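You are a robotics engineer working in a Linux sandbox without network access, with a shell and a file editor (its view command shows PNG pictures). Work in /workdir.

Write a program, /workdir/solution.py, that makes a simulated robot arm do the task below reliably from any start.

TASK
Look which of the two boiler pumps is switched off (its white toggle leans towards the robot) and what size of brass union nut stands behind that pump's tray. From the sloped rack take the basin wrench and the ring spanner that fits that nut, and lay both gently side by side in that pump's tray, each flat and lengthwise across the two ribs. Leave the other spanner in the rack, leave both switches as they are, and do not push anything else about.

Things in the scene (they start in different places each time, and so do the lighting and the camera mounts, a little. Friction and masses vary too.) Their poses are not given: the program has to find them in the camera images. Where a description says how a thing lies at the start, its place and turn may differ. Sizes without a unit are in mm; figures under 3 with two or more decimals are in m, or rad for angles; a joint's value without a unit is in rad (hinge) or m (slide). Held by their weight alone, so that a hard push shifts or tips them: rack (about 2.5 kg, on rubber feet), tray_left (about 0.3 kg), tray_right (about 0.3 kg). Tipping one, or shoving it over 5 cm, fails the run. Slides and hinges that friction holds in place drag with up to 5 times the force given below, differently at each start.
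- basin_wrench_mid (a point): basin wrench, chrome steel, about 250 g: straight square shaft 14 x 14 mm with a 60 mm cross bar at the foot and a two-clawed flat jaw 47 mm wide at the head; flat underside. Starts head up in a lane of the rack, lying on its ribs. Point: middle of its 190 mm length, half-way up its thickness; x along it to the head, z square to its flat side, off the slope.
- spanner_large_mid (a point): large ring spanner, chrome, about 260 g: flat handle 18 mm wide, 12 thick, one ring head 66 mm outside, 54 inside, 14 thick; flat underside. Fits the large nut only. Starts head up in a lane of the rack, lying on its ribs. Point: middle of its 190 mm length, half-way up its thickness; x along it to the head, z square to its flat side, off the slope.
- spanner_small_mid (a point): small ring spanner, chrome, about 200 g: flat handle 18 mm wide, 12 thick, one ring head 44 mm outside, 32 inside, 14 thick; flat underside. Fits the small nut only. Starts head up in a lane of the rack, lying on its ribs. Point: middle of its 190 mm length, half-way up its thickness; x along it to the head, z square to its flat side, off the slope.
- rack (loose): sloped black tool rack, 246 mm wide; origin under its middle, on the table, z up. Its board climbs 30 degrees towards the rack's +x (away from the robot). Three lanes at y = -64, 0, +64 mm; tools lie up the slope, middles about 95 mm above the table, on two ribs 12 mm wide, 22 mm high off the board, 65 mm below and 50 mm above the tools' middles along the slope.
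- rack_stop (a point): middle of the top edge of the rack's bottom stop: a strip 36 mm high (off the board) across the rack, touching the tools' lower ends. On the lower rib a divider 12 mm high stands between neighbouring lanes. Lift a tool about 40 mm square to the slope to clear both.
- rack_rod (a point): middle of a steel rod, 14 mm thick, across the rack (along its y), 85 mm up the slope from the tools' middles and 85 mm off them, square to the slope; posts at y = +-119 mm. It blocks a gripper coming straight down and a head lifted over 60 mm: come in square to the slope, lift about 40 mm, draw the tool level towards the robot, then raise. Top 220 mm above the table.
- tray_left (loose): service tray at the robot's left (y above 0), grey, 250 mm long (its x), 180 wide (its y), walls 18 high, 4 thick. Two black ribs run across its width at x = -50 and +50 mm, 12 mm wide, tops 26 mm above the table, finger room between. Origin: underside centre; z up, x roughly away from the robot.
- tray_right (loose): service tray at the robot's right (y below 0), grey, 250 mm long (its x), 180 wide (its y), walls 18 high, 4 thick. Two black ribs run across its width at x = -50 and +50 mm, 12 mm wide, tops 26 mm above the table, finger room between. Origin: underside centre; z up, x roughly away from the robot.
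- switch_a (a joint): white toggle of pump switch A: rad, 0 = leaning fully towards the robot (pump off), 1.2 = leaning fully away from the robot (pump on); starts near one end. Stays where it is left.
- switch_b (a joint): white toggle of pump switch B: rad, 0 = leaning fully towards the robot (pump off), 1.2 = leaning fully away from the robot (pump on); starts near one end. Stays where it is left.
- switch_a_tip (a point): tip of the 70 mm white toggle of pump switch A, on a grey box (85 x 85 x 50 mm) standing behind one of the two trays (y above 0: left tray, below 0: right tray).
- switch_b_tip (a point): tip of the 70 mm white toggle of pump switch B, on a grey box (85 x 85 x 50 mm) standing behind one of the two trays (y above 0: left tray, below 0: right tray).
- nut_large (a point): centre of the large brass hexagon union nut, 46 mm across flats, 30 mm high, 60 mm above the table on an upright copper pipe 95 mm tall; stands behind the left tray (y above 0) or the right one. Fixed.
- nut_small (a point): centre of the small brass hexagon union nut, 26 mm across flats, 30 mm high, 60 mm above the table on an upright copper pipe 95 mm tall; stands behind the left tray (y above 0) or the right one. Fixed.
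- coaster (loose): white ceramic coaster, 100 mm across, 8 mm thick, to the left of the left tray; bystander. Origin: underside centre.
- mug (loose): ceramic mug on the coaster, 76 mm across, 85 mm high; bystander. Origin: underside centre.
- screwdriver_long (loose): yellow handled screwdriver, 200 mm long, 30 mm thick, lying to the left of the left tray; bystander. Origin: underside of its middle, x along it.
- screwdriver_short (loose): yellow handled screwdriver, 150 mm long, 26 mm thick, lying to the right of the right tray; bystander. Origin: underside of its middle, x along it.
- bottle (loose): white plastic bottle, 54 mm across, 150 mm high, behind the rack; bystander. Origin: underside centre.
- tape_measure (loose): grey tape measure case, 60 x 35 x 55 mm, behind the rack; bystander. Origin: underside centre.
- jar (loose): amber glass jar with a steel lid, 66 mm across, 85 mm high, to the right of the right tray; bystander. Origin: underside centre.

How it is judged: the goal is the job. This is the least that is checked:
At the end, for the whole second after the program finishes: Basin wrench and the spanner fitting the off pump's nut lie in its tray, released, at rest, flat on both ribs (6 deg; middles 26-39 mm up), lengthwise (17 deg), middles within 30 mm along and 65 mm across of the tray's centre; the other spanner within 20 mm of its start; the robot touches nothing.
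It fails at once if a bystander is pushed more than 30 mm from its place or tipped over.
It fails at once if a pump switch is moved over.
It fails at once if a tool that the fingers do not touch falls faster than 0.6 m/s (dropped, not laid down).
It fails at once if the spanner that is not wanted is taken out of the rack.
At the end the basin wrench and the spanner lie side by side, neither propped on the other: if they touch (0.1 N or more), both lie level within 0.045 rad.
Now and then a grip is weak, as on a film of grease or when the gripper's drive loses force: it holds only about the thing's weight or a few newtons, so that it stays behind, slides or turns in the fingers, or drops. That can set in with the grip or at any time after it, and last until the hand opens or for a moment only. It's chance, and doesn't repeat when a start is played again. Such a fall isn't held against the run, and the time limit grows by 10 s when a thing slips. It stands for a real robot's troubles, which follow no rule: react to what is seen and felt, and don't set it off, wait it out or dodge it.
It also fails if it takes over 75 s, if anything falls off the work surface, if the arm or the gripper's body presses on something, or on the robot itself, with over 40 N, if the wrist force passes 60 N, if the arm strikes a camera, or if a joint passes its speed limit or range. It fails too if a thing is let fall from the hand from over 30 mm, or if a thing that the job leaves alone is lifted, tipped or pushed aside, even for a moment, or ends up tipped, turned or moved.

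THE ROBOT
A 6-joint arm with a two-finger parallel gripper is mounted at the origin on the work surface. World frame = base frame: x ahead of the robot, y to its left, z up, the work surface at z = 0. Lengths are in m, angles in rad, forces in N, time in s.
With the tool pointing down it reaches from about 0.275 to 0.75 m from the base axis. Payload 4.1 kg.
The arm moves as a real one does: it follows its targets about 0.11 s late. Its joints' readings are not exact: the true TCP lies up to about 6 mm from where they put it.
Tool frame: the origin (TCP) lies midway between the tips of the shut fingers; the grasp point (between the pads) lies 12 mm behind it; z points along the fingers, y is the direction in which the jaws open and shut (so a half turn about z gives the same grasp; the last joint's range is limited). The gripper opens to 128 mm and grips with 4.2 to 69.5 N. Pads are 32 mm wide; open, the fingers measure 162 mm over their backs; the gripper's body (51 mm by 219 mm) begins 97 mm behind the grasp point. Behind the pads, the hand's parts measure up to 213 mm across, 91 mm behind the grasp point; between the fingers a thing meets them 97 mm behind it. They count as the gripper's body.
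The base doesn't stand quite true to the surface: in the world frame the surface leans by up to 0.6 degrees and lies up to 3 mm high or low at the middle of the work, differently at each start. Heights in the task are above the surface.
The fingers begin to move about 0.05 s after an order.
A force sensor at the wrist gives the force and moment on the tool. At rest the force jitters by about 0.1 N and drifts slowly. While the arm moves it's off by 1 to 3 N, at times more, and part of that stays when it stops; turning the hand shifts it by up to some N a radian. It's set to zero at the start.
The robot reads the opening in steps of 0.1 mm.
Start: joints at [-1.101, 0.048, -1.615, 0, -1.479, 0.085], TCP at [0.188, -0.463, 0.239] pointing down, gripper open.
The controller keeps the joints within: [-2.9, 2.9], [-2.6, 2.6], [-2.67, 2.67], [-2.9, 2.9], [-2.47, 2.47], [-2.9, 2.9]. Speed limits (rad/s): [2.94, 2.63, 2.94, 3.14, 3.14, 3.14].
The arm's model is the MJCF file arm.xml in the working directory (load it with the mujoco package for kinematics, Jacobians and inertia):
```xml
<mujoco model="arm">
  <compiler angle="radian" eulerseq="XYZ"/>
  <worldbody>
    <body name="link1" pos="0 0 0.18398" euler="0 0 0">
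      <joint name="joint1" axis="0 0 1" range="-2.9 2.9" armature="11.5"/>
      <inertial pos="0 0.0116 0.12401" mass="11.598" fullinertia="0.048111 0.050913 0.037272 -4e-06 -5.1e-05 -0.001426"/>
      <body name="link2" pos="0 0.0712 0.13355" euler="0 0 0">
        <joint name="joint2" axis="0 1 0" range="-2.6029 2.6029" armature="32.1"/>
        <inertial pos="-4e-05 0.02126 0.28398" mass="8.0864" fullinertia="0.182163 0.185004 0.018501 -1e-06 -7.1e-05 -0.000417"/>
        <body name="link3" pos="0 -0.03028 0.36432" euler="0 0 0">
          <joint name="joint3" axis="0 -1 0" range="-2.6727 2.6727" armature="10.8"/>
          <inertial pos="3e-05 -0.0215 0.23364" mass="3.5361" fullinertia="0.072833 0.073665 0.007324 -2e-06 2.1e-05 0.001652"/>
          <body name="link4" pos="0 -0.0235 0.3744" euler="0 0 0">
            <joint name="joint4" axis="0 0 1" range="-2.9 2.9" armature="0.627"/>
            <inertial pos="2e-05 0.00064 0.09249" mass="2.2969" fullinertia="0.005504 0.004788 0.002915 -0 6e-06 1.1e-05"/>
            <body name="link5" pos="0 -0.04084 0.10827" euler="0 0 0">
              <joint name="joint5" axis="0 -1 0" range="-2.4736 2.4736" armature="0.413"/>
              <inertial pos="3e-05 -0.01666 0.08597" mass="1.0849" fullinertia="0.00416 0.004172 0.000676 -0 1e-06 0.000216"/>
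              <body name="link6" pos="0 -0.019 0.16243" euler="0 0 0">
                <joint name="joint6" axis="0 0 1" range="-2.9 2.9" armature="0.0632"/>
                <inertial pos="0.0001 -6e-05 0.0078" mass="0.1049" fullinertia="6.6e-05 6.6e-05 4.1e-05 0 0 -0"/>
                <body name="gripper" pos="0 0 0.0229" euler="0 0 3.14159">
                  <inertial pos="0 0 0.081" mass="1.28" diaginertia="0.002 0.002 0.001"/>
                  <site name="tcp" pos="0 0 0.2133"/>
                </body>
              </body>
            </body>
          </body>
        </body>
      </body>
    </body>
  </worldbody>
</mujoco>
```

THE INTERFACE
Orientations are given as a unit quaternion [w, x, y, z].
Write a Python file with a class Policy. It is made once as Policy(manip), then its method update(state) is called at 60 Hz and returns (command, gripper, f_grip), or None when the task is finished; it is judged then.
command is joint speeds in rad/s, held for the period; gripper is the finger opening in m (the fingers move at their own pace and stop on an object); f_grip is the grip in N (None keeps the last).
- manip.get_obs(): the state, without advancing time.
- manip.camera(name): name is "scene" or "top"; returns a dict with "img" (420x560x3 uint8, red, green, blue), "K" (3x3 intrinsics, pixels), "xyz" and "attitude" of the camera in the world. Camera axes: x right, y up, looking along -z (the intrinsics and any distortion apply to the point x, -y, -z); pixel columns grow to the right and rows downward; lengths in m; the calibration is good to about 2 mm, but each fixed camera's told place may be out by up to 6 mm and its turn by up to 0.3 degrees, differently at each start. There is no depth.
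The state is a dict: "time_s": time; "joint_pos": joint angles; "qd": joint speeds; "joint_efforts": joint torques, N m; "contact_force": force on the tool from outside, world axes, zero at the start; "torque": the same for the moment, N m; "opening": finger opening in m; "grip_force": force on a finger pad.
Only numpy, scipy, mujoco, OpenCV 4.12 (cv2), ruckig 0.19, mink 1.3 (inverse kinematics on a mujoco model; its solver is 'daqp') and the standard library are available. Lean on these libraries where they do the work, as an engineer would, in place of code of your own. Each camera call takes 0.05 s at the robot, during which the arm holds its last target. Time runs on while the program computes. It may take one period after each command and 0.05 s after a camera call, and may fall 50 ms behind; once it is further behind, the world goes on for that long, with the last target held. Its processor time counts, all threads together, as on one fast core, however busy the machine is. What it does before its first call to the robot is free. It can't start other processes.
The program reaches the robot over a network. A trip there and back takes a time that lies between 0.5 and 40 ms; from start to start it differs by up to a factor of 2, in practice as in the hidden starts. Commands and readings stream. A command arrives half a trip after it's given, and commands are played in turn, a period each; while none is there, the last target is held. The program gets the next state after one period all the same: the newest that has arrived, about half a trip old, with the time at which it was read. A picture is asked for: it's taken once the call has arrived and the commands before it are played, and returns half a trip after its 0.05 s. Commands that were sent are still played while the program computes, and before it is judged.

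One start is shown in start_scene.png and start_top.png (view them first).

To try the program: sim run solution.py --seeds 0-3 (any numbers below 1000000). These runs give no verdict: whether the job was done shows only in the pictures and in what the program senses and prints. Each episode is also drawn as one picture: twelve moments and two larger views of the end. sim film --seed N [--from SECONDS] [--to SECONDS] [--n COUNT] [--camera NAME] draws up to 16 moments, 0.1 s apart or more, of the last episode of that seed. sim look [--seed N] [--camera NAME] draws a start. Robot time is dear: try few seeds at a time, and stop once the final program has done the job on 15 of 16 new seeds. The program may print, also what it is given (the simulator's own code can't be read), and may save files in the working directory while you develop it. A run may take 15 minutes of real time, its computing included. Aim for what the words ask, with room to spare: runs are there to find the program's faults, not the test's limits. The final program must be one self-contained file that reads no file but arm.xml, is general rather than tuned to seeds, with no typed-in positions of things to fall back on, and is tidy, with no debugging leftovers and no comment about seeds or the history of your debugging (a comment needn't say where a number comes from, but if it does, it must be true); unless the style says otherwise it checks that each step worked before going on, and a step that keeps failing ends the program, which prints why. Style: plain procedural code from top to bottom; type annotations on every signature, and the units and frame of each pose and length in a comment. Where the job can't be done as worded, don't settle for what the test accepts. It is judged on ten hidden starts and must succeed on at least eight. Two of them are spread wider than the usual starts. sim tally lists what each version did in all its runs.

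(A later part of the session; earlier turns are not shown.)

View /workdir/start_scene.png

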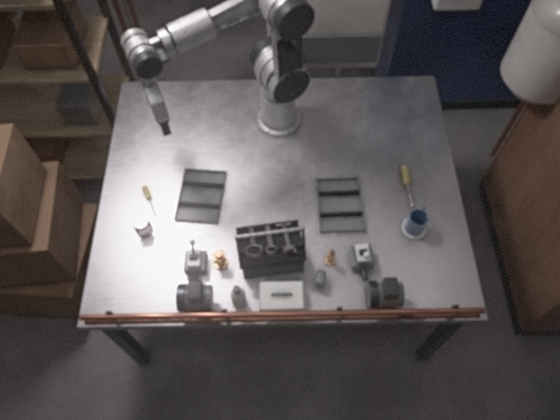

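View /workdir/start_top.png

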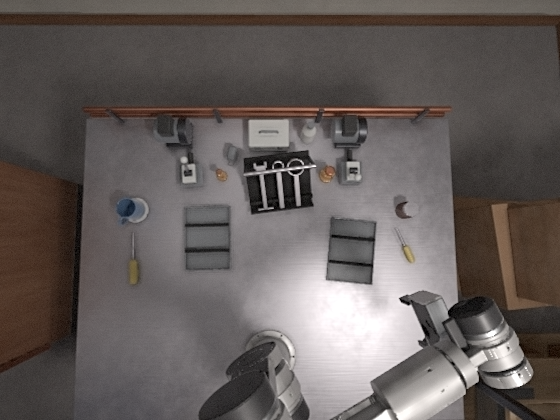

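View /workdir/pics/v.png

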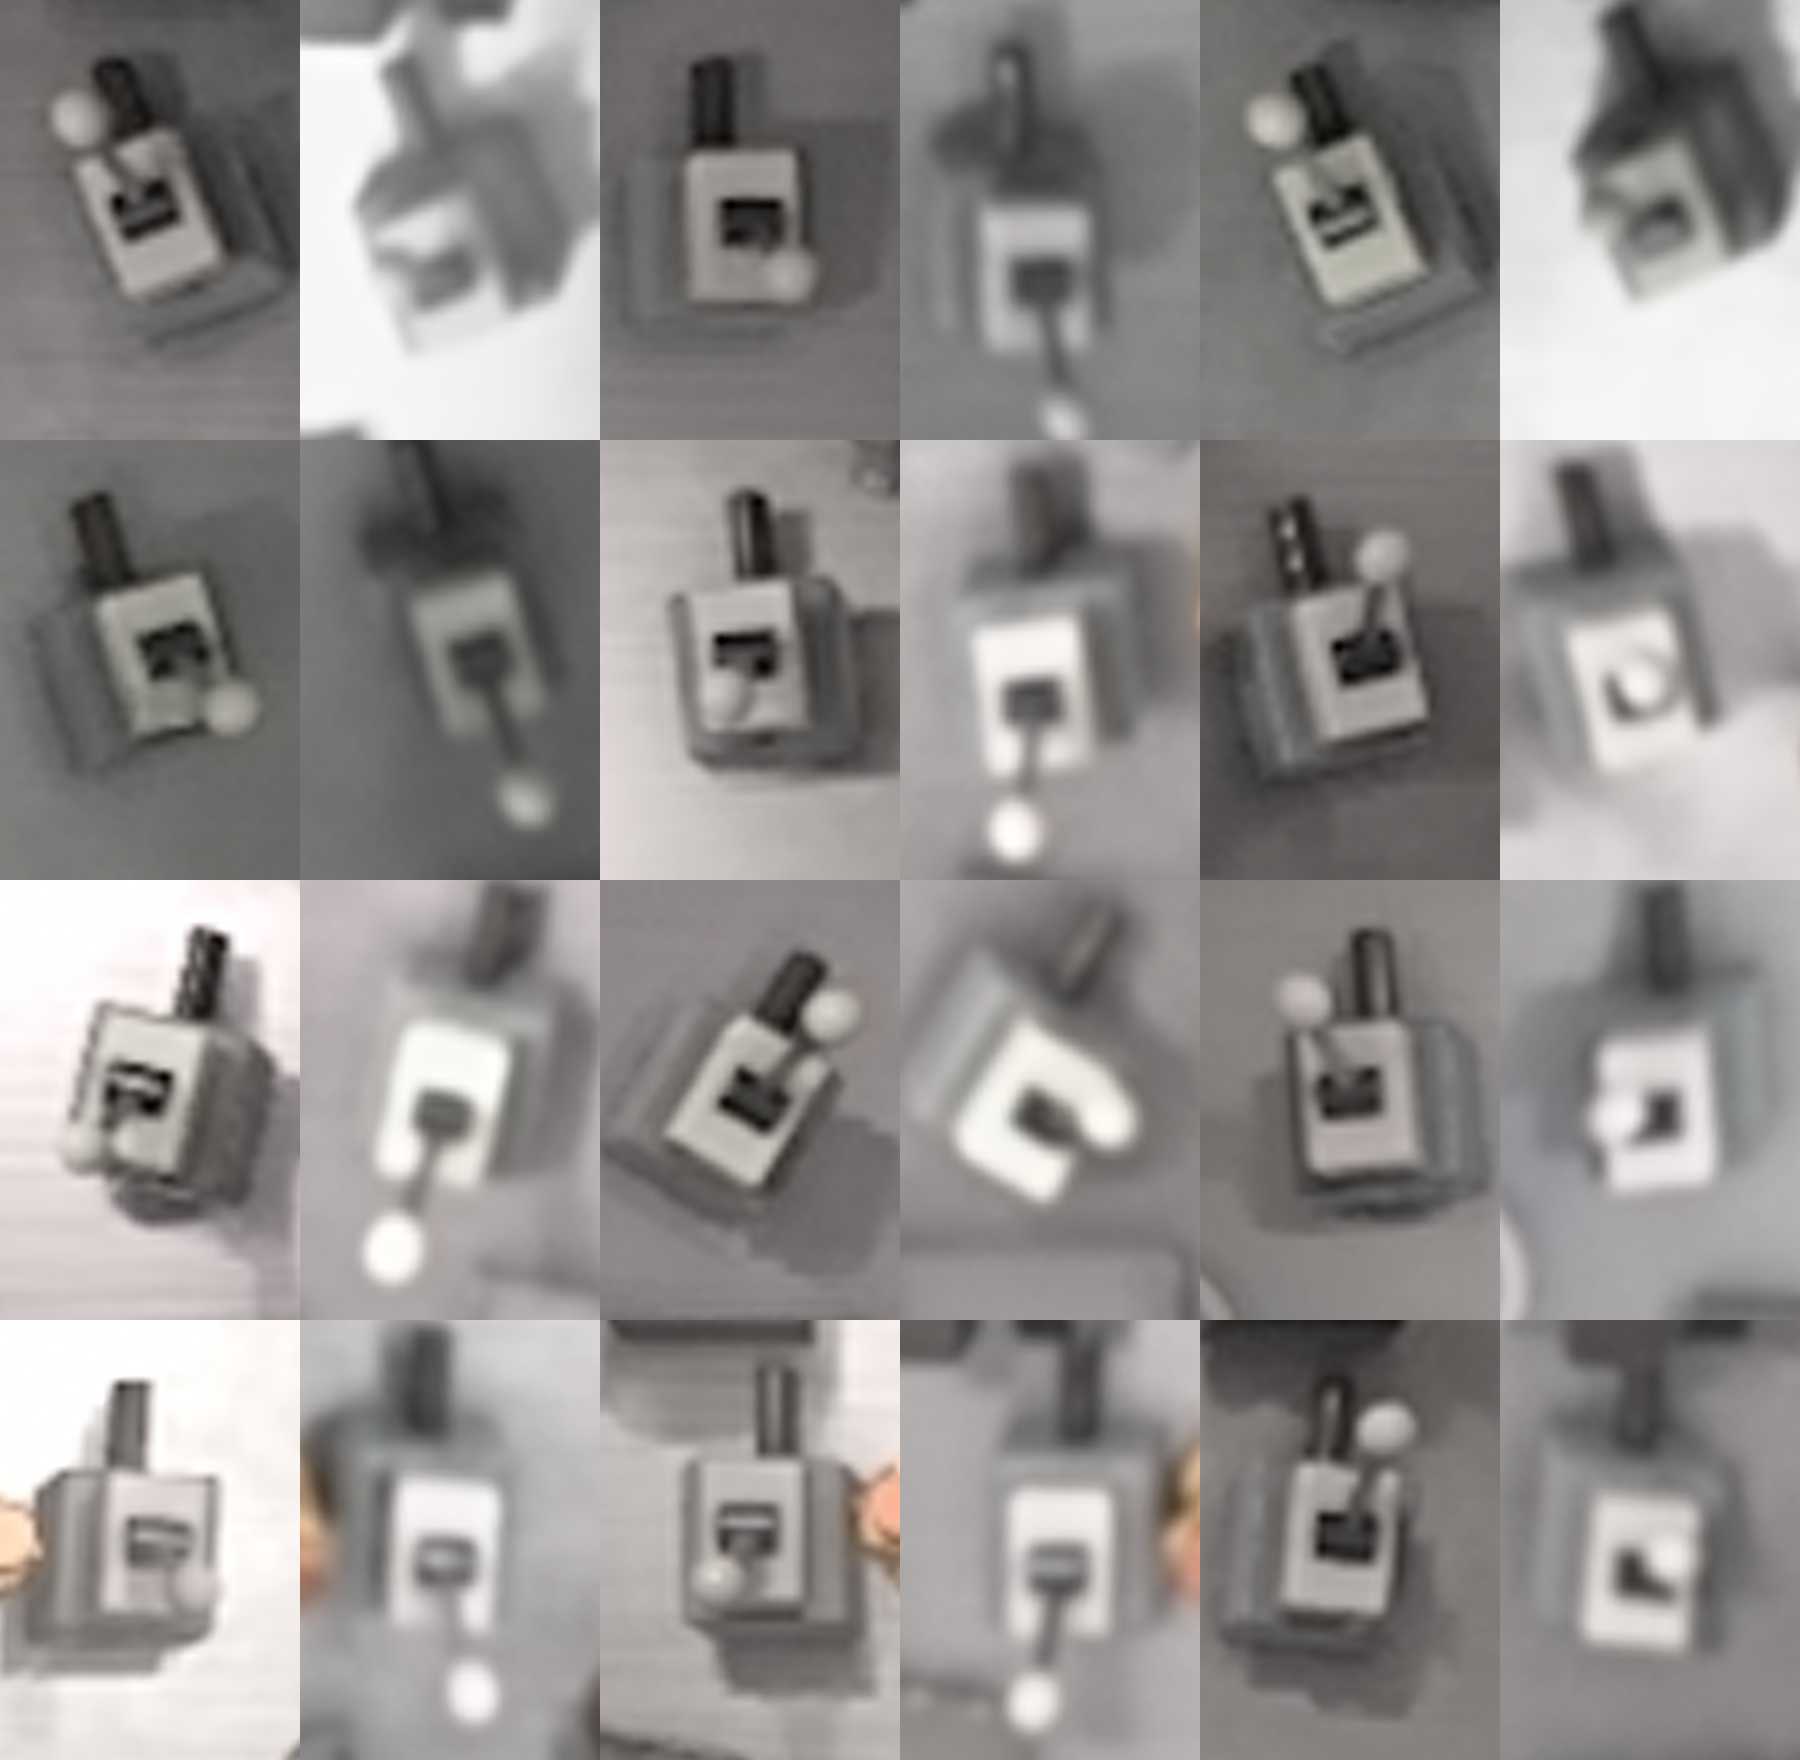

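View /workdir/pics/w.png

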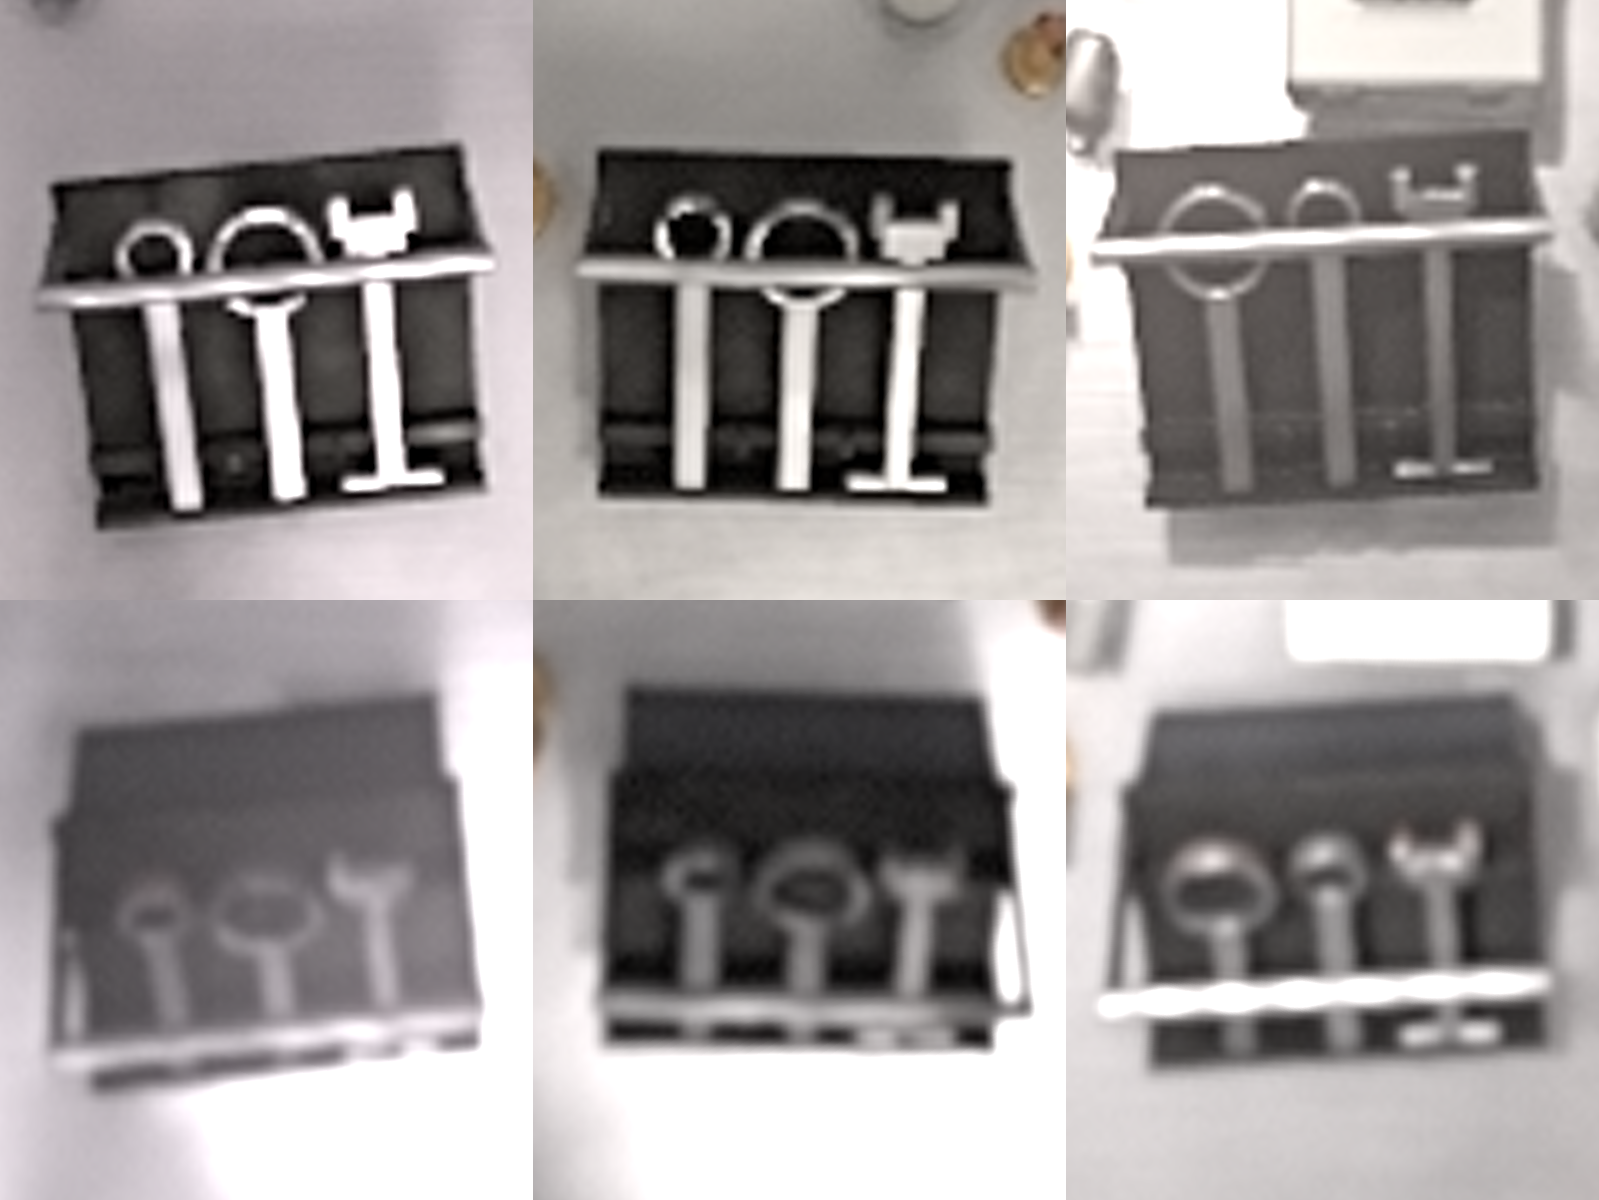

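```bash
cd /workdir/dev; cat > p1.py <<'E'
"""Lay the basin wrench and the fitting ring spanner in the tray of the pump that is off.

Units: m, rad, N and s throughout. A "pose" is a 4x4 transform, in the world frame unless its
comment names another. The frames used:
  world  the robot's base: x ahead, y left, z up from the table
  rack   on the table under the middle of the middle lane, x away from the robot, z up
  slope  at a tool's middle in the middle lane, x up the slope, z square off it
  tray   centre of the tray's underside, x along it, z up
  tool   the tool's middle, x to its head, z square to its flat side
  hand   the grasp point, y along the jaws' travel, z from the fingers back to the wrist, so
         that a hand holding a tool has that tool's pose (or a half turn about z from it)
"""
from collections.abc import Callable, Generator, Sequence
from dataclasses import dataclass
from itertools import permutations
from typing import Any

import cv2
import mink
import mujoco
import numpy as np
import ruckig
from scipy.interpolate import CubicSpline
from scipy.spatial.transform import Rotation, Slerp

Array = np.ndarray

# The scene's dimensions, m and rad.
SLOPE = np.radians(30)
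LANES = (-0.064, 0.0, 0.064)  # y, rack frame
RACK_TOOL_Z = 0.095  # a racked tool's middle above the table
RACK_HALF_WIDTH = 0.123
ROD = (0.085, 0.085)  # x and z, slope frame
RIB_TOP = 0.026  # z, tray frame
TRAY_HALF = (0.125, 0.090)  # x and y, tray frame
TOOL_HALF_LENGTH = 0.095
TOOL_HALF_THICKNESS = 0.007
WRENCH, LARGE, SMALL = "basin wrench", "large spanner", "small spanner"
HANDLE_WIDTH = {WRENCH: 0.014, LARGE: 0.018, SMALL: 0.018}
RING_RADIUS = {LARGE: 0.030, SMALL: 0.019}  # to the middle of the ring's 6 mm wall


class Failure(Exception):
    """A step that can't be made to work; it ends the program."""


# ---------------------------------------------------------------------------------- geometry

def pose_at(x: float = 0.0, y: float = 0.0, z: float = 0.0, yaw: float = 0.0,
            climb: float = 0.0) -> Array:
    """Pose at x, y, z (m), turned by yaw about z, its x axis raised by climb (rad)."""
    pose = np.eye(4)
    pose[:3, :3] = Rotation.from_euler("ZY", [yaw, -climb]).as_matrix()
    pose[:3, 3] = x, y, z
    return pose


def apply(pose: Array, points: Array | Sequence[Any]) -> Array:
    """Points (..., 3; m) from the pose's own frame into the frame that the pose is given in."""
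    return np.asarray(points) @ pose[:3, :3].T + pose[:3, 3]


def relative(frame: Array, pose: Array) -> Array:
    """A world pose expressed in the frame of another world pose."""
    return np.linalg.inv(frame) @ pose


def yaw_of(pose: Array) -> float:
    """Heading (rad) of the pose's x axis in the frame that the pose is given in."""
    return float(np.arctan2(pose[1, 0], pose[0, 0]))


SLOPE_IN_RACK = pose_at(z=RACK_TOOL_Z, climb=SLOPE)  # pose of the slope frame, rack frame


# ---------------------------------------------------------------------------------- pictures

@dataclass
class View:
    """One camera's picture."""
    colour: Array  # red, green, blue, 0 to 255
    shade: Array  # log of the brightness, so that a difference is a contrast
    matrix: Array  # 3x4 projection from the world (m) to pixels


def take_view(manip: Any, name: str) -> View:
    """Average a few shots from the named camera."""
    shots = [manip.camera(name) for _ in range(3)]
    colour = np.mean([shot["img"] for shot in shots], axis=0, dtype=np.float32)
    turn = Rotation.from_quat(shots[0]["attitude"], scalar_first=True).as_matrix()
    lens = shots[0]["K"] @ np.diag([1, -1, -1]) @ turn.T
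    matrix = np.column_stack([lens, -lens @ shots[0]["xyz"]])
    return View(colour, np.log(cv2.cvtColor(colour, cv2.COLOR_RGB2GRAY) + 15), matrix)


def sample(image: Array, pixels: Array) -> Array:
    """The image's values at homogeneous pixel positions (rows, 3, columns)."""
    pixels = pixels.astype(np.float32, copy=False)
    return cv2.remap(image, pixels[:, 0] / pixels[:, 2], pixels[:, 1] / pixels[:, 2],
                     cv2.INTER_LINEAR, borderMode=cv2.BORDER_REPLICATE)


# A "pattern" describes a thing by its edges: pairs of points (n, 2, 3; m, the thing's frame),
# the first of each pair on the lighter side of an edge and the second on the darker side.

def light_bar(start: Sequence[float], end: Sequence[float], z: float, width: float,
              count: int, gap: float = 0.004) -> Array:
    """Pattern of both sides of a light bar between two x, y points at height z (all m)."""
    line = np.linspace([*start, z], [*end, z], count)
    across = np.array([start[1] - end[1], end[0] - start[0], 0.0])
    across /= np.linalg.norm(across)
    inner, outer = max(width / 2 - gap, 0.0) * across, (width / 2 + gap) * across
    return np.concatenate([np.stack([line + s * inner, line + s * outer], 1) for s in (-1, 1)])


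def dark_bar(start: Sequence[float], end: Sequence[float], z: float, width: float,
             count: int, gap: float = 0.004) -> Array:
    """Pattern of both sides of a dark bar between two x, y points at height z (all m)."""
    return light_bar(start, end, z, width, count, gap)[:, ::-1]


def circle(centre: Sequence[float], light: float, dark: float, count: int) -> Array:
    """Pattern of a level round edge about centre, between a light and a dark radius (all m)."""
    angles = (np.arange(count) + 0.5) * 2 * np.pi / count
    spokes = np.column_stack([np.cos(angles), np.sin(angles), np.zeros(count)])
    return np.stack([centre + light * spokes, centre + dark * spokes], 1)


def tool_pattern(name: str) -> Array:
    """Outline of a tool's upper face; m, tool frame."""
    top, width = 0.005, HANDLE_WIDTH[name]
    if name == WRENCH:
        return np.concatenate([
            light_bar((-0.075, 0), (0.048, 0), top, width, 12),
            light_bar((-0.090, -0.026), (-0.090, -0.013), 0.0, 0.009, 3),
            light_bar((-0.090, 0.013), (-0.090, 0.026), 0.0, 0.009, 3),
            light_bar((0.069, -0.012), (0.069, 0.012), top, 0.022, 2),
            light_bar((0.061, 0), (0.068, 0), top, 0.036, 2),
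            light_bar((0.084, -0.020), (0.091, -0.020), top, 0.007, 2),
            light_bar((0.084, 0.020), (0.091, 0.020), top, 0.007, 2)])
    radius = RING_RADIUS[name]
    centre = (TOOL_HALF_LENGTH - 0.003 - radius, 0.0, top)
    foot = [[(-0.091, y, top), (-0.099, y, top)] for y in (-0.004, 0.0, 0.004)]
    return np.concatenate([
        light_bar((-0.088, 0), (centre[0] - radius - 0.010, 0), top, width, 12), foot,
        circle(centre, radius, radius + 0.008, 10), circle(centre, radius, radius - 0.008, 10)])


def rack_pattern() -> Array:
    """The rack's outline, its rod and the three handles on it; m, rack frame."""
    handles = [light_bar((-0.085, y), (0.025, y), 0.005, 0.016, 7, 0.006) for y in LANES]
    board = dark_bar((-0.090, 0), (0.060, 0), -0.029, 0.232, 5, 0.007)
    rod_x, _, rod_z = apply(SLOPE_IN_RACK, (ROD[0], 0, ROD[1]))
    rod = light_bar((rod_x, -0.1), (rod_x, 0.1), rod_z, 0.014, 9, 0.006)
    return np.concatenate([apply(SLOPE_IN_RACK, np.concatenate([*handles, board])), rod])


def tray_pattern() -> Array:
    """The sides and ends of a tray's two black ribs; m, tray frame."""
    sides = [dark_bar((x, -0.080), (x, 0.080), 0.018, 0.014, 9, 0.008) for x in (-0.05, 0.05)]
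    ends = [dark_bar((x - 0.003, 0), (x + 0.003, 0), 0.022, 0.174, 3) for x in (-0.05, 0.05)]
    return np.concatenate(sides + ends)


def switch_pattern() -> Array:
    """A switch's white plate, black hub and black conduit; m, from the table under the hub."""
    return np.concatenate([
        light_bar((-0.030, 0), (0.030, 0), 0.055, 0.055, 5),
        light_bar((0, -0.020), (0, 0.020), 0.055, 0.075, 4),
        dark_bar((-0.007, 0), (0.007, 0), 0.064, 0.030, 3, 0.005),
        dark_bar((0, -0.010), (0, 0.010), 0.064, 0.026, 5, 0.007),
        dark_bar((0.058, 0), (0.084, 0), 0.020, 0.020, 4, 0.005)])


def toggle_pattern(lean: float) -> Array:
    """The ball of a toggle that leans away from the robot by lean (rad); m, as the switch."""
    centre = (0.070 * np.sin(lean), 0.0, 0.062 + 0.070 * np.cos(lean))
    return circle(centre, 0.008, 0.018, 16)


# A "spot" is x, y (m) and yaw (rad) within a plane, which is given by a world pose.

def grid(*axes: Array | Sequence[float]) -> Array:
    """Every combination of the axes' values, one to a row."""
    return np.stack(np.meshgrid(*axes, indexing="ij"), -1).reshape(-1, len(axes))


def contrasts(view: View, pattern: Array, plane: Array, spots: Array) -> Array:
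    """Contrast (-1 to 1) across each of the pattern's edges, one row for each spot."""
    poses = np.tile(np.eye(4, dtype=np.float32), (len(spots), 1, 1))
    poses[:, 0, 0] = poses[:, 1, 1] = np.cos(spots[:, 2])
    poses[:, 1, 0] = np.sin(spots[:, 2])
    poses[:, 0, 1] = -poses[:, 1, 0]
    poses[:, :2, 3] = spots[:, :2]
    points = np.vstack([pattern.reshape(-1, 3).T, np.ones(2 * len(pattern))]).astype(np.float32)
    shades = sample(view.shade, (view.matrix @ plane).astype(np.float32) @ poses @ points)
    steps = shades[:, 0::2] - shades[:, 1::2]
    return steps / (np.abs(steps) + 0.25)


def match(view: View, pattern: Array, plane: Array, spots: Array) -> Array:
    """How well (-1 to 1) the pattern fits the picture at each spot."""
    return np.concatenate([contrasts(view, pattern, plane, spots[i:i + 2000]).mean(axis=1)
                           for i in range(0, len(spots), 2000)])


def search(score: Callable[[Array], Array], centre: Sequence[float], reach: Sequence[float],
           step: Sequence[float]) -> tuple[Array, float]:
    """The best spot within reach of centre, and its score: a grid, then ever finer ones."""
    counts = np.ceil(np.divide(reach, step))
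    spots = centre + grid(*[np.arange(-n, n + 1) for n in counts]) * step
    scores = score(spots)
    around = grid((-1, 0, 1), (-1, 0, 1), (-1, 0, 1)) * step
    for shrink, keep in ((0.5, 30), (0.3, 8), (0.15, 3), (0.07, 1)):
        spots = (spots[np.argsort(scores)[-keep:], None] + around * shrink).reshape(-1, 3)
        scores = score(spots)
    return spots[scores.argmax()], float(scores.max())


def fit(view: View, pattern: Array, guess: Array, reach: Sequence[float],
        step: Sequence[float]) -> tuple[Array, float]:
    """World pose and score of the pattern's best fit, moved within the guessed pose's plane."""
    spot, score = search(lambda spots: match(view, pattern, guess, spots), (0, 0, 0), reach, step)
    return guess @ pose_at(spot[0], spot[1], yaw=spot[2]), score

E
cat > t1.py <<'E'
from p1 import *
import u,pickle,time
class M:
    def __init__(s,k): s.d=pickle.load(open(f'/workdir/data/s{k}.pkl','rb')); s.i=0
    def camera(s,n): s.i+=1; return s.d[n][s.i%6]
def draw(v,items,box=(110,110,450,300),k=3):
    im=cv2.resize(v.colour,None,fx=k,fy=k,interpolation=cv2.INTER_CUBIC)
    for pat,T in items:
        p=apply(T,pat)@v.matrix[:,:3].T+v.matrix[:,3]; p=(p[...,:2]/p[...,2:]+.5)*k-.5
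        for a,b in p: cv2.circle(im,tuple(np.round(a).astype(int)),1,(255,0,0),-1);cv2.circle(im,tuple(np.round(b).astype(int)),1,(0,255,0),-1)
    return im[box[1]*k:box[3]*k,box[0]*k:box[2]*k]
def f(T): return np.round([T[0,3]*1e3,T[1,3]*1e3,np.degrees(yaw_of(T))],0)
if __name__=='__main__':
  np.set_printoptions(suppress=True,precision=2,linewidth=200)
  ims=[]
  for s in range(24):
    m=M(s); top,sc=take_view(m,'top'),take_view(m,'scene'); t=time.process_time(); it=[];it2=[]
    R,a=fit(top,rack_pattern(),pose_at(.58),(.22,.28,1.0),(.008,.008,.09)); R2,b=fit(sc,rack_pattern(),R,(.02,.02,.02),(.004,.004,.02))
    print(s,'rack',f(R),'%.2f %.2f'%(a,b),f(R2)-f(R)); it.append((rack_pattern(),R)); it2.append((rack_pattern(),R2))
    F=[[fit(top,tool_pattern(n),R@SLOPE_IN_RACK@pose_at(y=y),(.006,.009,.06),(.003,.003,.03)) for y in LANES] for n in HANDLE_WIDTH]
    P=sorted(permutations(range(3)),key=lambda p:-sum(F[i][p[i]][1] for i in range(3)))
    print('   tools',[np.round(sum(F[i][p[i]][1] for i in range(3)),2).item() for p in P[:2]],*[(f(relative(R@SLOPE_IN_RACK,F[i][P[0][i]][0])).tolist(),round(F[i][P[0][i]][1],2)) for i in range(3)])
    for sd in (1,-1):
        T,a=fit(top,tray_pattern(),pose_at(.4,sd*.36),(.18,.22,.6),(.008,.012,.08)); T2,b=fit(sc,tray_pattern(),T,(.02,.02,.02),(.004,.004,.02))
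        S,c=fit(top,switch_pattern(),pose_at(.67,sd*.34),(.17,.24,.75),(.006,.006,.19)); S2,d=fit(sc,switch_pattern(),S,(.016,.016,0),(.004,.004,.02))
        tg=[fit(v,toggle_pattern(l),X,(.004,.004,0),(.002,.002,.01))[1] for v,X in((top,S),(sc,S2)) for l in(-.55,.55)]
        print('   tray',f(T),'%.2f %.2f'%(a,b),f(T2)-f(T),'sw',f(S),'%.2f %.2f'%(c,d),f(S2)-f(S),np.array(tg),'OFF %.2f'%(tg[0]-tg[1]+tg[2]-tg[3]))
        it+=[(tray_pattern(),T),(switch_pattern(),S),(toggle_pattern(.55),S),(toggle_pattern(-.55),S)]; it2+=[(tray_pattern(),T2),(switch_pattern(),S2),(toggle_pattern(-.55),S2)]
    if s in(0,3,15): ims+=[draw(top,it),draw(sc,it2,(110,130,450,320))]
  print(time.process_time()-t)
  u.save(ims,2)
E
python t1.py
```

View /workdir/pics/v.png

```text
0 rack [631.  -6.  -6.] 0.74 0.54 [-19.   3.  -1.]
   tools [2.24, 1.84] ([0.0, -65.0, -1.0], 0.73) ([2.0, -0.0, -1.0], 0.76) ([4.0, 63.0, -1.0], 0.75)
   tray [459. 474.   6.] 0.68 0.58 [-20.   4.   0.] sw [703. 350.  20.] 0.70 0.33 [-22.   4.  -1.] [0.51 0.67 0.05 0.21] OFF -0.32
   tray [ 389. -317.  -13.] 0.74 0.62 [-16.   1.  -1.] sw [ 679. -404.    4.] 0.72 0.48 [-21.   4.   0.] [0.6  0.21 0.52 0.5 ] OFF 0.40
1 rack [566.  40.  10.] 0.80 0.58 [ 5. -7.  1.]
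   tools [2.36, 1.95] ([1.0, -0.0, -1.0], 0.76) ([-1.0, -65.0, -1.0], 0.8) ([3.0, 63.0, -1.0], 0.8)
   tray [345. 361.  -3.] 0.75 0.79 [11. -7.  1.] sw [687. 387.  22.] 0.71 0.39 [ 0. -8. -1.] [0.5  0.68 0.01 0.12] OFF -0.29
   tray [ 363. -448.    2.] 0.75 0.71 [12. -6. -1.] sw [ 646. -365.   19.] 0.68 0.54 [ 2. -6. -1.] [ 0.61  0.    0.61 -0.08] OFF 1.29
2 rack [ 607. -109.  -27.] 0.78 0.53 [-8. 11.  0.]
   tools [2.2, 1.89] ([-1.0, 64.0, 0.0], 0.73) ([-1.0, -1.0, 0.0], 0.75) ([-0.0, -65.0, -0.0], 0.72)
   tray [417. 261. -13.] 0.74 0.68 [-5. 10.  0.] sw [683. 281.   5.] 0.68 0.55 [-20.   6.  -1.] [0.5  0.25 0.62 0.33] OFF 0.53
   tray [ 357. -337.  -10.] 0.76 0.71 [ 0. 11.  0.] sw [ 680. -399.   10.] 0.65 0.42 [-16.  13.   1.] [ 0.62  0.62 -0.01  0.37] OFF -0.38
3 rack [ 539. -110.  -29.] 0.78 0.55 [0. 5. 0.]
   tools [2.16, 1.75] ([0.0, 1.0, 1.0], 0.69) ([-3.0, 65.0, 1.0], 0.73) ([0.0, -63.0, 1.0], 0.75)
   tray [394. 295.  -9.] 0.71 0.67 [12.  2.  0.] sw [655. 370. -15.] 0.61 0.57 [-8.  0. -1.] [0.19 0.19 0.54 0.11] OFF 0.43
   tray [ 373. -433.    1.] 0.72 0.66 [10.  4.  0.] sw [ 605. -443.  -30.] 0.73 0.52 [-7.  2. -2.] [0.61 0.67 0.06 0.59] OFF -0.59
4 rack [526.  18.   4.] 0.81 0.44 [-7.  2.  2.]
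   tools [2.36, 1.96] ([3.0, -62.0, 1.0], 0.8) ([2.0, 1.0, 1.0], 0.79) ([-3.0, 66.0, 1.0], 0.76)
   tray [407. 370. -10.] 0.69 0.62 [-8.  0.  1.] sw [631. 411.  11.] 0.70 0.55 [-18.   1.  -1.] [0.53 0.06 0.62 0.23] OFF 0.85
   tray [ 462. -367.   -1.] 0.67 0.50 [-2.  1.  0.] sw [ 678. -260.  -15.] 0.61 0.37 [-12.   2.   0.] [0.48 0.64 0.21 0.33] OFF -0.28
5 rack [551.  26.  -2.] 0.77 0.50 [-3. -5.  1.]
   tools [2.11, 1.78] ([-1.0, -65.0, -1.0], 0.67) ([1.0, 63.0, -0.0], 0.72) ([-2.0, -0.0, -1.0], 0.72)
   tray [384. 301. -14.] 0.75 0.74 [-3. -3.  2.] sw [722. 272.  -6.] 0.69 0.41 [-10. -10.  -1.] [0.54 0.72 0.05 0.3 ] OFF -0.43
   tray [ 394. -220.   -8.] 0.74 0.72 [ 4. -8.  0.] sw [ 700. -288.   22.] 0.67 0.56 [-5. -6. -1.] [0.67 0.24 0.46 0.16] OFF 0.73
6 rack [521. -38.  14.] 0.75 0.46 [4. 1. 0.]
   tools [2.08, 1.75] ([1.0, 65.0, -0.0], 0.68) ([0.0, -65.0, -0.0], 0.7) ([-2.0, 0.0, 0.0], 0.7)
   tray [462. 431.  -4.] 0.68 0.56 [ 7. -1. -1.] sw [667. 362.  -4.] 0.64 0.54 [-6.  0.  1.] [0.53 0.01 0.52 0.15] OFF 0.90
   tray [ 363. -438.   10.] 0.67 0.72 [8. 3. 0.] sw [ 703. -265.   10.] 0.62 0.40 [-6.  4. -1.] [0.53 0.65 0.04 0.3 ] OFF -0.39
7 rack [536. -45. -12.] 0.80 0.53 [-8.  8. -3.]
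   tools [2.19, 1.84] ([0.0, 0.0, -0.0], 0.71) ([-2.0, -63.0, 0.0], 0.74) ([-3.0, 65.0, -1.0], 0.74)
   tray [438. 247.  10.] 0.69 0.62 [-4.  9. -1.] sw [626. 403.  12.] 0.71 0.61 [-16.   5.  -1.] [0.58 0.23 0.58 0.39] OFF 0.53
   tray [ 413. -389.   -7.] 0.69 0.60 [0. 4. 0.] sw [ 655. -380.   13.] 0.66 0.40 [-17.   8.  -2.] [0.46 0.57 0.09 0.41] OFF -0.44
8 rack [557. -89.  -6.] 0.82 0.50 [ 8.  0. -1.]
   tools [2.26, 1.93] ([-0.0, 64.0, 1.0], 0.72) ([-2.0, 1.0, 1.0], 0.76) ([-0.0, -64.0, 0.0], 0.78)
   tray [503. 428.  -3.] 0.78 0.64 [14. -3. -1.] sw [708. 285.   4.] 0.68 0.39 [ 2. -7.  1.] [0.58 0.74 0.07 0.45] OFF -0.55
   tray [ 395. -320.   -7.] 0.78 0.54 [12. -1. -1.] sw [ 630. -427.    1.] 0.67 0.37 [ 0.  0. -1.] [ 0.6   0.11 -0.   -0.05] OFF 0.54
9 rack [605. -46.   9.] 0.77 0.56 [-9.  5. -1.]
   tools [2.19, 1.84] ([-2.0, 65.0, -0.0], 0.71) ([-2.0, -63.0, 0.0], 0.74) ([-2.0, 1.0, -0.0], 0.74)
   tray [421. 372.  12.] 0.73 0.72 [-4.  9.  0.] sw [703. 401.  -1.] 0.68 0.41 [-12.   5.   1.] [0.5  0.49 0.01 0.13] OFF -0.11
   tray [ 409. -316.  -12.] 0.75 0.72 [-4.  6. -1.] sw [ 719. -227.   -9.] 0.72 0.50 [-15.   7.   1.] [0.52 0.15 0.32 0.49] OFF 0.21
10 rack [508. -12. -14.] 0.75 0.46 [4. 8. 0.]
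   tools [2.2, 1.81] ([2.0, -64.0, 0.0], 0.71) ([0.0, 65.0, 0.0], 0.78) ([-2.0, 0.0, -0.0], 0.71)
   tray [385. 376.   9.] 0.62 0.60 [6. 2. 1.] sw [632. 435.  25.] 0.70 0.35 [-8.  4. -1.] [0.57 0.2  0.15 0.18] OFF 0.33
   tray [ 426. -352.   -5.] 0.72 0.61 [ 9.  6. -1.] sw [ 646. -416.  -17.] 0.71 0.50 [-1.  7.  1.] [ 0.58  0.74 -0.09  0.59] OFF -0.84
11 rack [512. -45.  -3.] 0.80 0.57 [-1. -1.  2.]
   tools [2.38, 1.95] ([2.0, -64.0, 1.0], 0.79) ([0.0, 0.0, 1.0], 0.81) ([-3.0, 64.0, 1.0], 0.78)
   tray [337. 368. -11.] 0.75 0.71 [ 5. -6.  1.] sw [667. 250. -15.] 0.73 0.57 [-6. -6.  1.] [0.64 0.15 0.45 0.16] OFF 0.78
   tray [ 383. -410.   -1.] 0.71 0.78 [ 4. -2.  0.] sw [ 595. -366.  -20.] 0.65 0.47 [-7. -2.  1.] [ 0.55  0.64  0.2  -0.03] OFF 0.14
12 rack [642. -18.   7.] 0.79 0.58 [ 4. -4.  1.]
   tools [2.25, 1.9] ([-1.0, 65.0, 1.0], 0.75) ([-1.0, 1.0, 0.0], 0.75) ([3.0, -62.0, 1.0], 0.75)
   tray [462. 339. -12.] 0.74 0.64 [14. -7.  1.] sw [691. 334.  -8.] 0.65 0.48 [-7. -7. -1.] [0.61 0.51 0.13 0.41] OFF -0.18
   tray [ 441. -266.    1.] 0.73 0.56 [12. -9.  1.] sw [ 697. -268.   19.] 0.66 0.57 [-2. -2.  1.] [0.27 0.32 0.51 0.19] OFF 0.28
13 rack [562. 130.  21.] 0.69 0.54 [-5. -3.  2.]
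   tools [1.84, 1.48] ([-1.0, 65.0, 0.0], 0.54) ([-1.0, -63.0, 0.0], 0.67) ([-2.0, 1.0, 1.0], 0.63)
   tray [349. 418. -14.] 0.65 0.73 [-1. -3. -1.] sw [730. 298.   4.] 0.62 0.52 [-15.  -6.  -1.] [0.5  0.42 0.07 0.47] OFF -0.31
   tray [ 501. -288.    9.] 0.68 0.71 [ 0. -1.  0.] sw [ 738. -221.   19.] 0.68 0.46 [-13.  -4.  -2.] [0.63 0.15 0.53 0.16] OFF 0.84
14 rack [531.  -2.   2.] 0.82 0.49 [0. 2. 1.]
   tools [2.13, 1.77] ([-1.0, -64.0, -0.0], 0.67) ([-2.0, 64.0, -0.0], 0.73) ([-2.0, -0.0, -0.0], 0.73)
   tray [415. 252.   6.] 0.70 0.59 [12.  4.  1.] sw [692. 247.   1.] 0.69 0.55 [-8.  0.  1.] [0.61 0.27 0.62 0.39] OFF 0.58
   tray [ 456. -424.  -13.] 0.73 0.62 [11.  3.  0.] sw [ 671. -259.   -1.] 0.66 0.52 [-11.   5.  -1.] [0.57 0.31 0.04 0.44] OFF -0.14
15 rack [596.  10.  -2.] 0.71 0.57 [3. 3. 0.]
   tools [1.92, 1.6] ([-2.0, 64.0, 0.0], 0.66) ([-0.0, -64.0, 0.0], 0.62) ([-1.0, -0.0, 0.0], 0.65)
   tray [396. 345.  -5.] 0.62 0.70 [11.  3.  1.] sw [660. 434.   2.] 0.64 0.54 [-7. -1.  1.] [0.55 0.57 0.03 0.53] OFF -0.51
   tray [ 386. -314.   10.] 0.58 0.69 [12.  5.  1.] sw [ 649. -420.    0.] 0.47 0.56 [-6.  4.  0.] [0.15 0.22 0.55 0.25] OFF 0.22
16 rack [ 578. -107.   -5.] 0.80 0.53 [ 2. 16.  0.]
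   tools [2.17, 1.78] ([-0.0, -0.0, 1.0], 0.7) ([-2.0, 64.0, 0.0], 0.75) ([-1.0, -64.0, 0.0], 0.72)
   tray [396. 325.  10.] 0.74 0.73 [10. 13.  1.] sw [670. 314. -12.] 0.66 0.40 [-6. 12.  2.] [0.59 0.66 0.07 0.45] OFF -0.44
   tray [ 419. -416.    5.] 0.80 0.73 [ 9. 17.  1.] sw [ 634. -448.   -1.] 0.66 0.58 [-6. 19.  1.] [0.33 0.1  0.63 0.08] OFF 0.79
17 rack [ 538. -123.  -12.] 0.72 0.54 [10. -6. -1.]
   tools [1.94, 1.6] ([-1.0, 63.0, 1.0], 0.61) ([-0.0, -64.0, 1.0], 0.66) ([-2.0, -0.0, 0.0], 0.67)
   tray [451. 224.   3.] 0.59 0.73 [15. -8.  1.] sw [623. 401.   4.] 0.59 0.44 [ -1. -10.   0.] [0.44 0.18 0.04 0.03] OFF 0.26
   tray [ 412. -419.    3.] 0.68 0.72 [19. -8.  0.] sw [ 622. -467.  -12.] 0.63 0.50 [ 8. -4.  0.] [0.52 0.71 0.17 0.43] OFF -0.45
18 rack [554. -22. -34.] 0.80 0.44 [ 2.  8. -2.]
   tools [2.34, 1.92] ([2.0, 64.0, 1.0], 0.77) ([0.0, 0.0, 1.0], 0.78) ([0.0, -64.0, 0.0], 0.79)
   tray [386. 367.   2.] 0.69 0.54 [ 8.  4. -1.] sw [734. 222. -12.] 0.66 0.31 [-5.  3.  1.] [0.53 0.62 0.1  0.14] OFF -0.14
   tray [ 398. -266.    7.] 0.72 0.63 [8. 4. 0.] sw [ 665. -398.   -2.] 0.69 0.52 [-6.  6.  0.] [0.38 0.16 0.15 0.28] OFF 0.10
19 rack [556.  28.  -9.] 0.71 0.56 [-14.  -3.   0.]
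   tools [1.94, 1.62] ([1.0, 64.0, 1.0], 0.64) ([-2.0, 0.0, 1.0], 0.66) ([-2.0, -64.0, 0.0], 0.64)
   tray [391. 435.   1.] 0.66 0.71 [-9. -3.  1.] sw [713. 264.   1.] 0.69 0.56 [-20.  -5.   0.] [0.61 0.19 0.6  0.49] OFF 0.53
   tray [ 393. -220.   -1.] 0.66 0.70 [-9. -6. -1.] sw [ 634. -267.   25.] 0.66 0.35 [-19.  -6.  -1.] [0.36 0.48 0.13 0.23] OFF -0.22
20 rack [615.  -2.  10.] 0.80 0.59 [ 4.  1. -1.]
   tools [2.37, 1.94] ([3.0, 64.0, -1.0], 0.76) ([-0.0, -65.0, -1.0], 0.81) ([2.0, 0.0, -0.0], 0.8)
   tray [443. 272.  14.] 0.74 0.67 [12.  3.  0.] sw [661. 372.   7.] 0.74 0.55 [-3. -2.  0.] [0.62 0.26 0.63 0.41] OFF 0.59
   tray [ 384. -371.   -6.] 0.45 0.78 [ 6.  8. -1.] sw [ 731. -301.  -13.] 0.69 0.33 [-9.  8.  1.] [0.55 0.7  0.02 0.16] OFF -0.30
21 rack [662.  56.   3.] 0.67 0.56 [-6. -3.  1.]
   tools [1.66, 1.4] ([-2.0, -64.0, -0.0], 0.57) ([-3.0, 64.0, -0.0], 0.53) ([-3.0, -0.0, 0.0], 0.56)
   tray [499. 464. -11.] 0.59 0.67 [ 3. -2.  0.] sw [717. 337.  -2.] 0.57 0.55 [-16.  -5.   0.] [0.54 0.14 0.59 0.26] OFF 0.73
   tray [ 446. -373.    6.] 0.70 0.66 [ 1. -1. -2.] sw [ 713. -324.   -5.] 0.68 0.56 [-17.   0.  -1.] [0.6  0.72 0.07 0.56] OFF -0.60
22 rack [519.  77.  31.] 0.82 0.45 [-9.  6.  1.]
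   tools [2.16, 1.85] ([-1.0, 0.0, 1.0], 0.68) ([-6.0, -64.0, 0.0], 0.74) ([-4.0, 64.0, 0.0], 0.74)
   tray [417. 340.   9.] 0.68 0.56 [1. 8. 1.] sw [615. 454.  17.] 0.68 0.54 [-16.   5.  -1.] [0.5  0.22 0.17 0.52] OFF -0.06
   tray [ 381. -278.  -12.] 0.70 0.60 [ 0.  6. -2.] sw [ 638. -448.   11.] 0.69 0.57 [-16.   8.  -1.] [0.61 0.06 0.62 0.33] OFF 0.85
23 rack [622. 121.   2.] 0.80 0.53 [-7.  9.  1.]
   tools [2.17, 1.79] ([-2.0, -64.0, -1.0], 0.72) ([-0.0, 63.0, -1.0], 0.73) ([-0.0, -0.0, -1.0], 0.72)
   tray [369. 233.  -8.] 0.72 0.63 [ 3.  7. -1.] sw [678. 417.  -5.] 0.70 0.54 [-17.   7.   1.] [0.59 0.6  0.08 0.55] OFF -0.48
   tray [ 514. -334.   -5.] 0.75 0.66 [5. 8. 0.] sw [ 740. -302.  -10.] 0.63 0.50 [-18.  13.   1.] [0.46 0.48 0.62 0.41] OFF 0.19
0.4540819249999988
```

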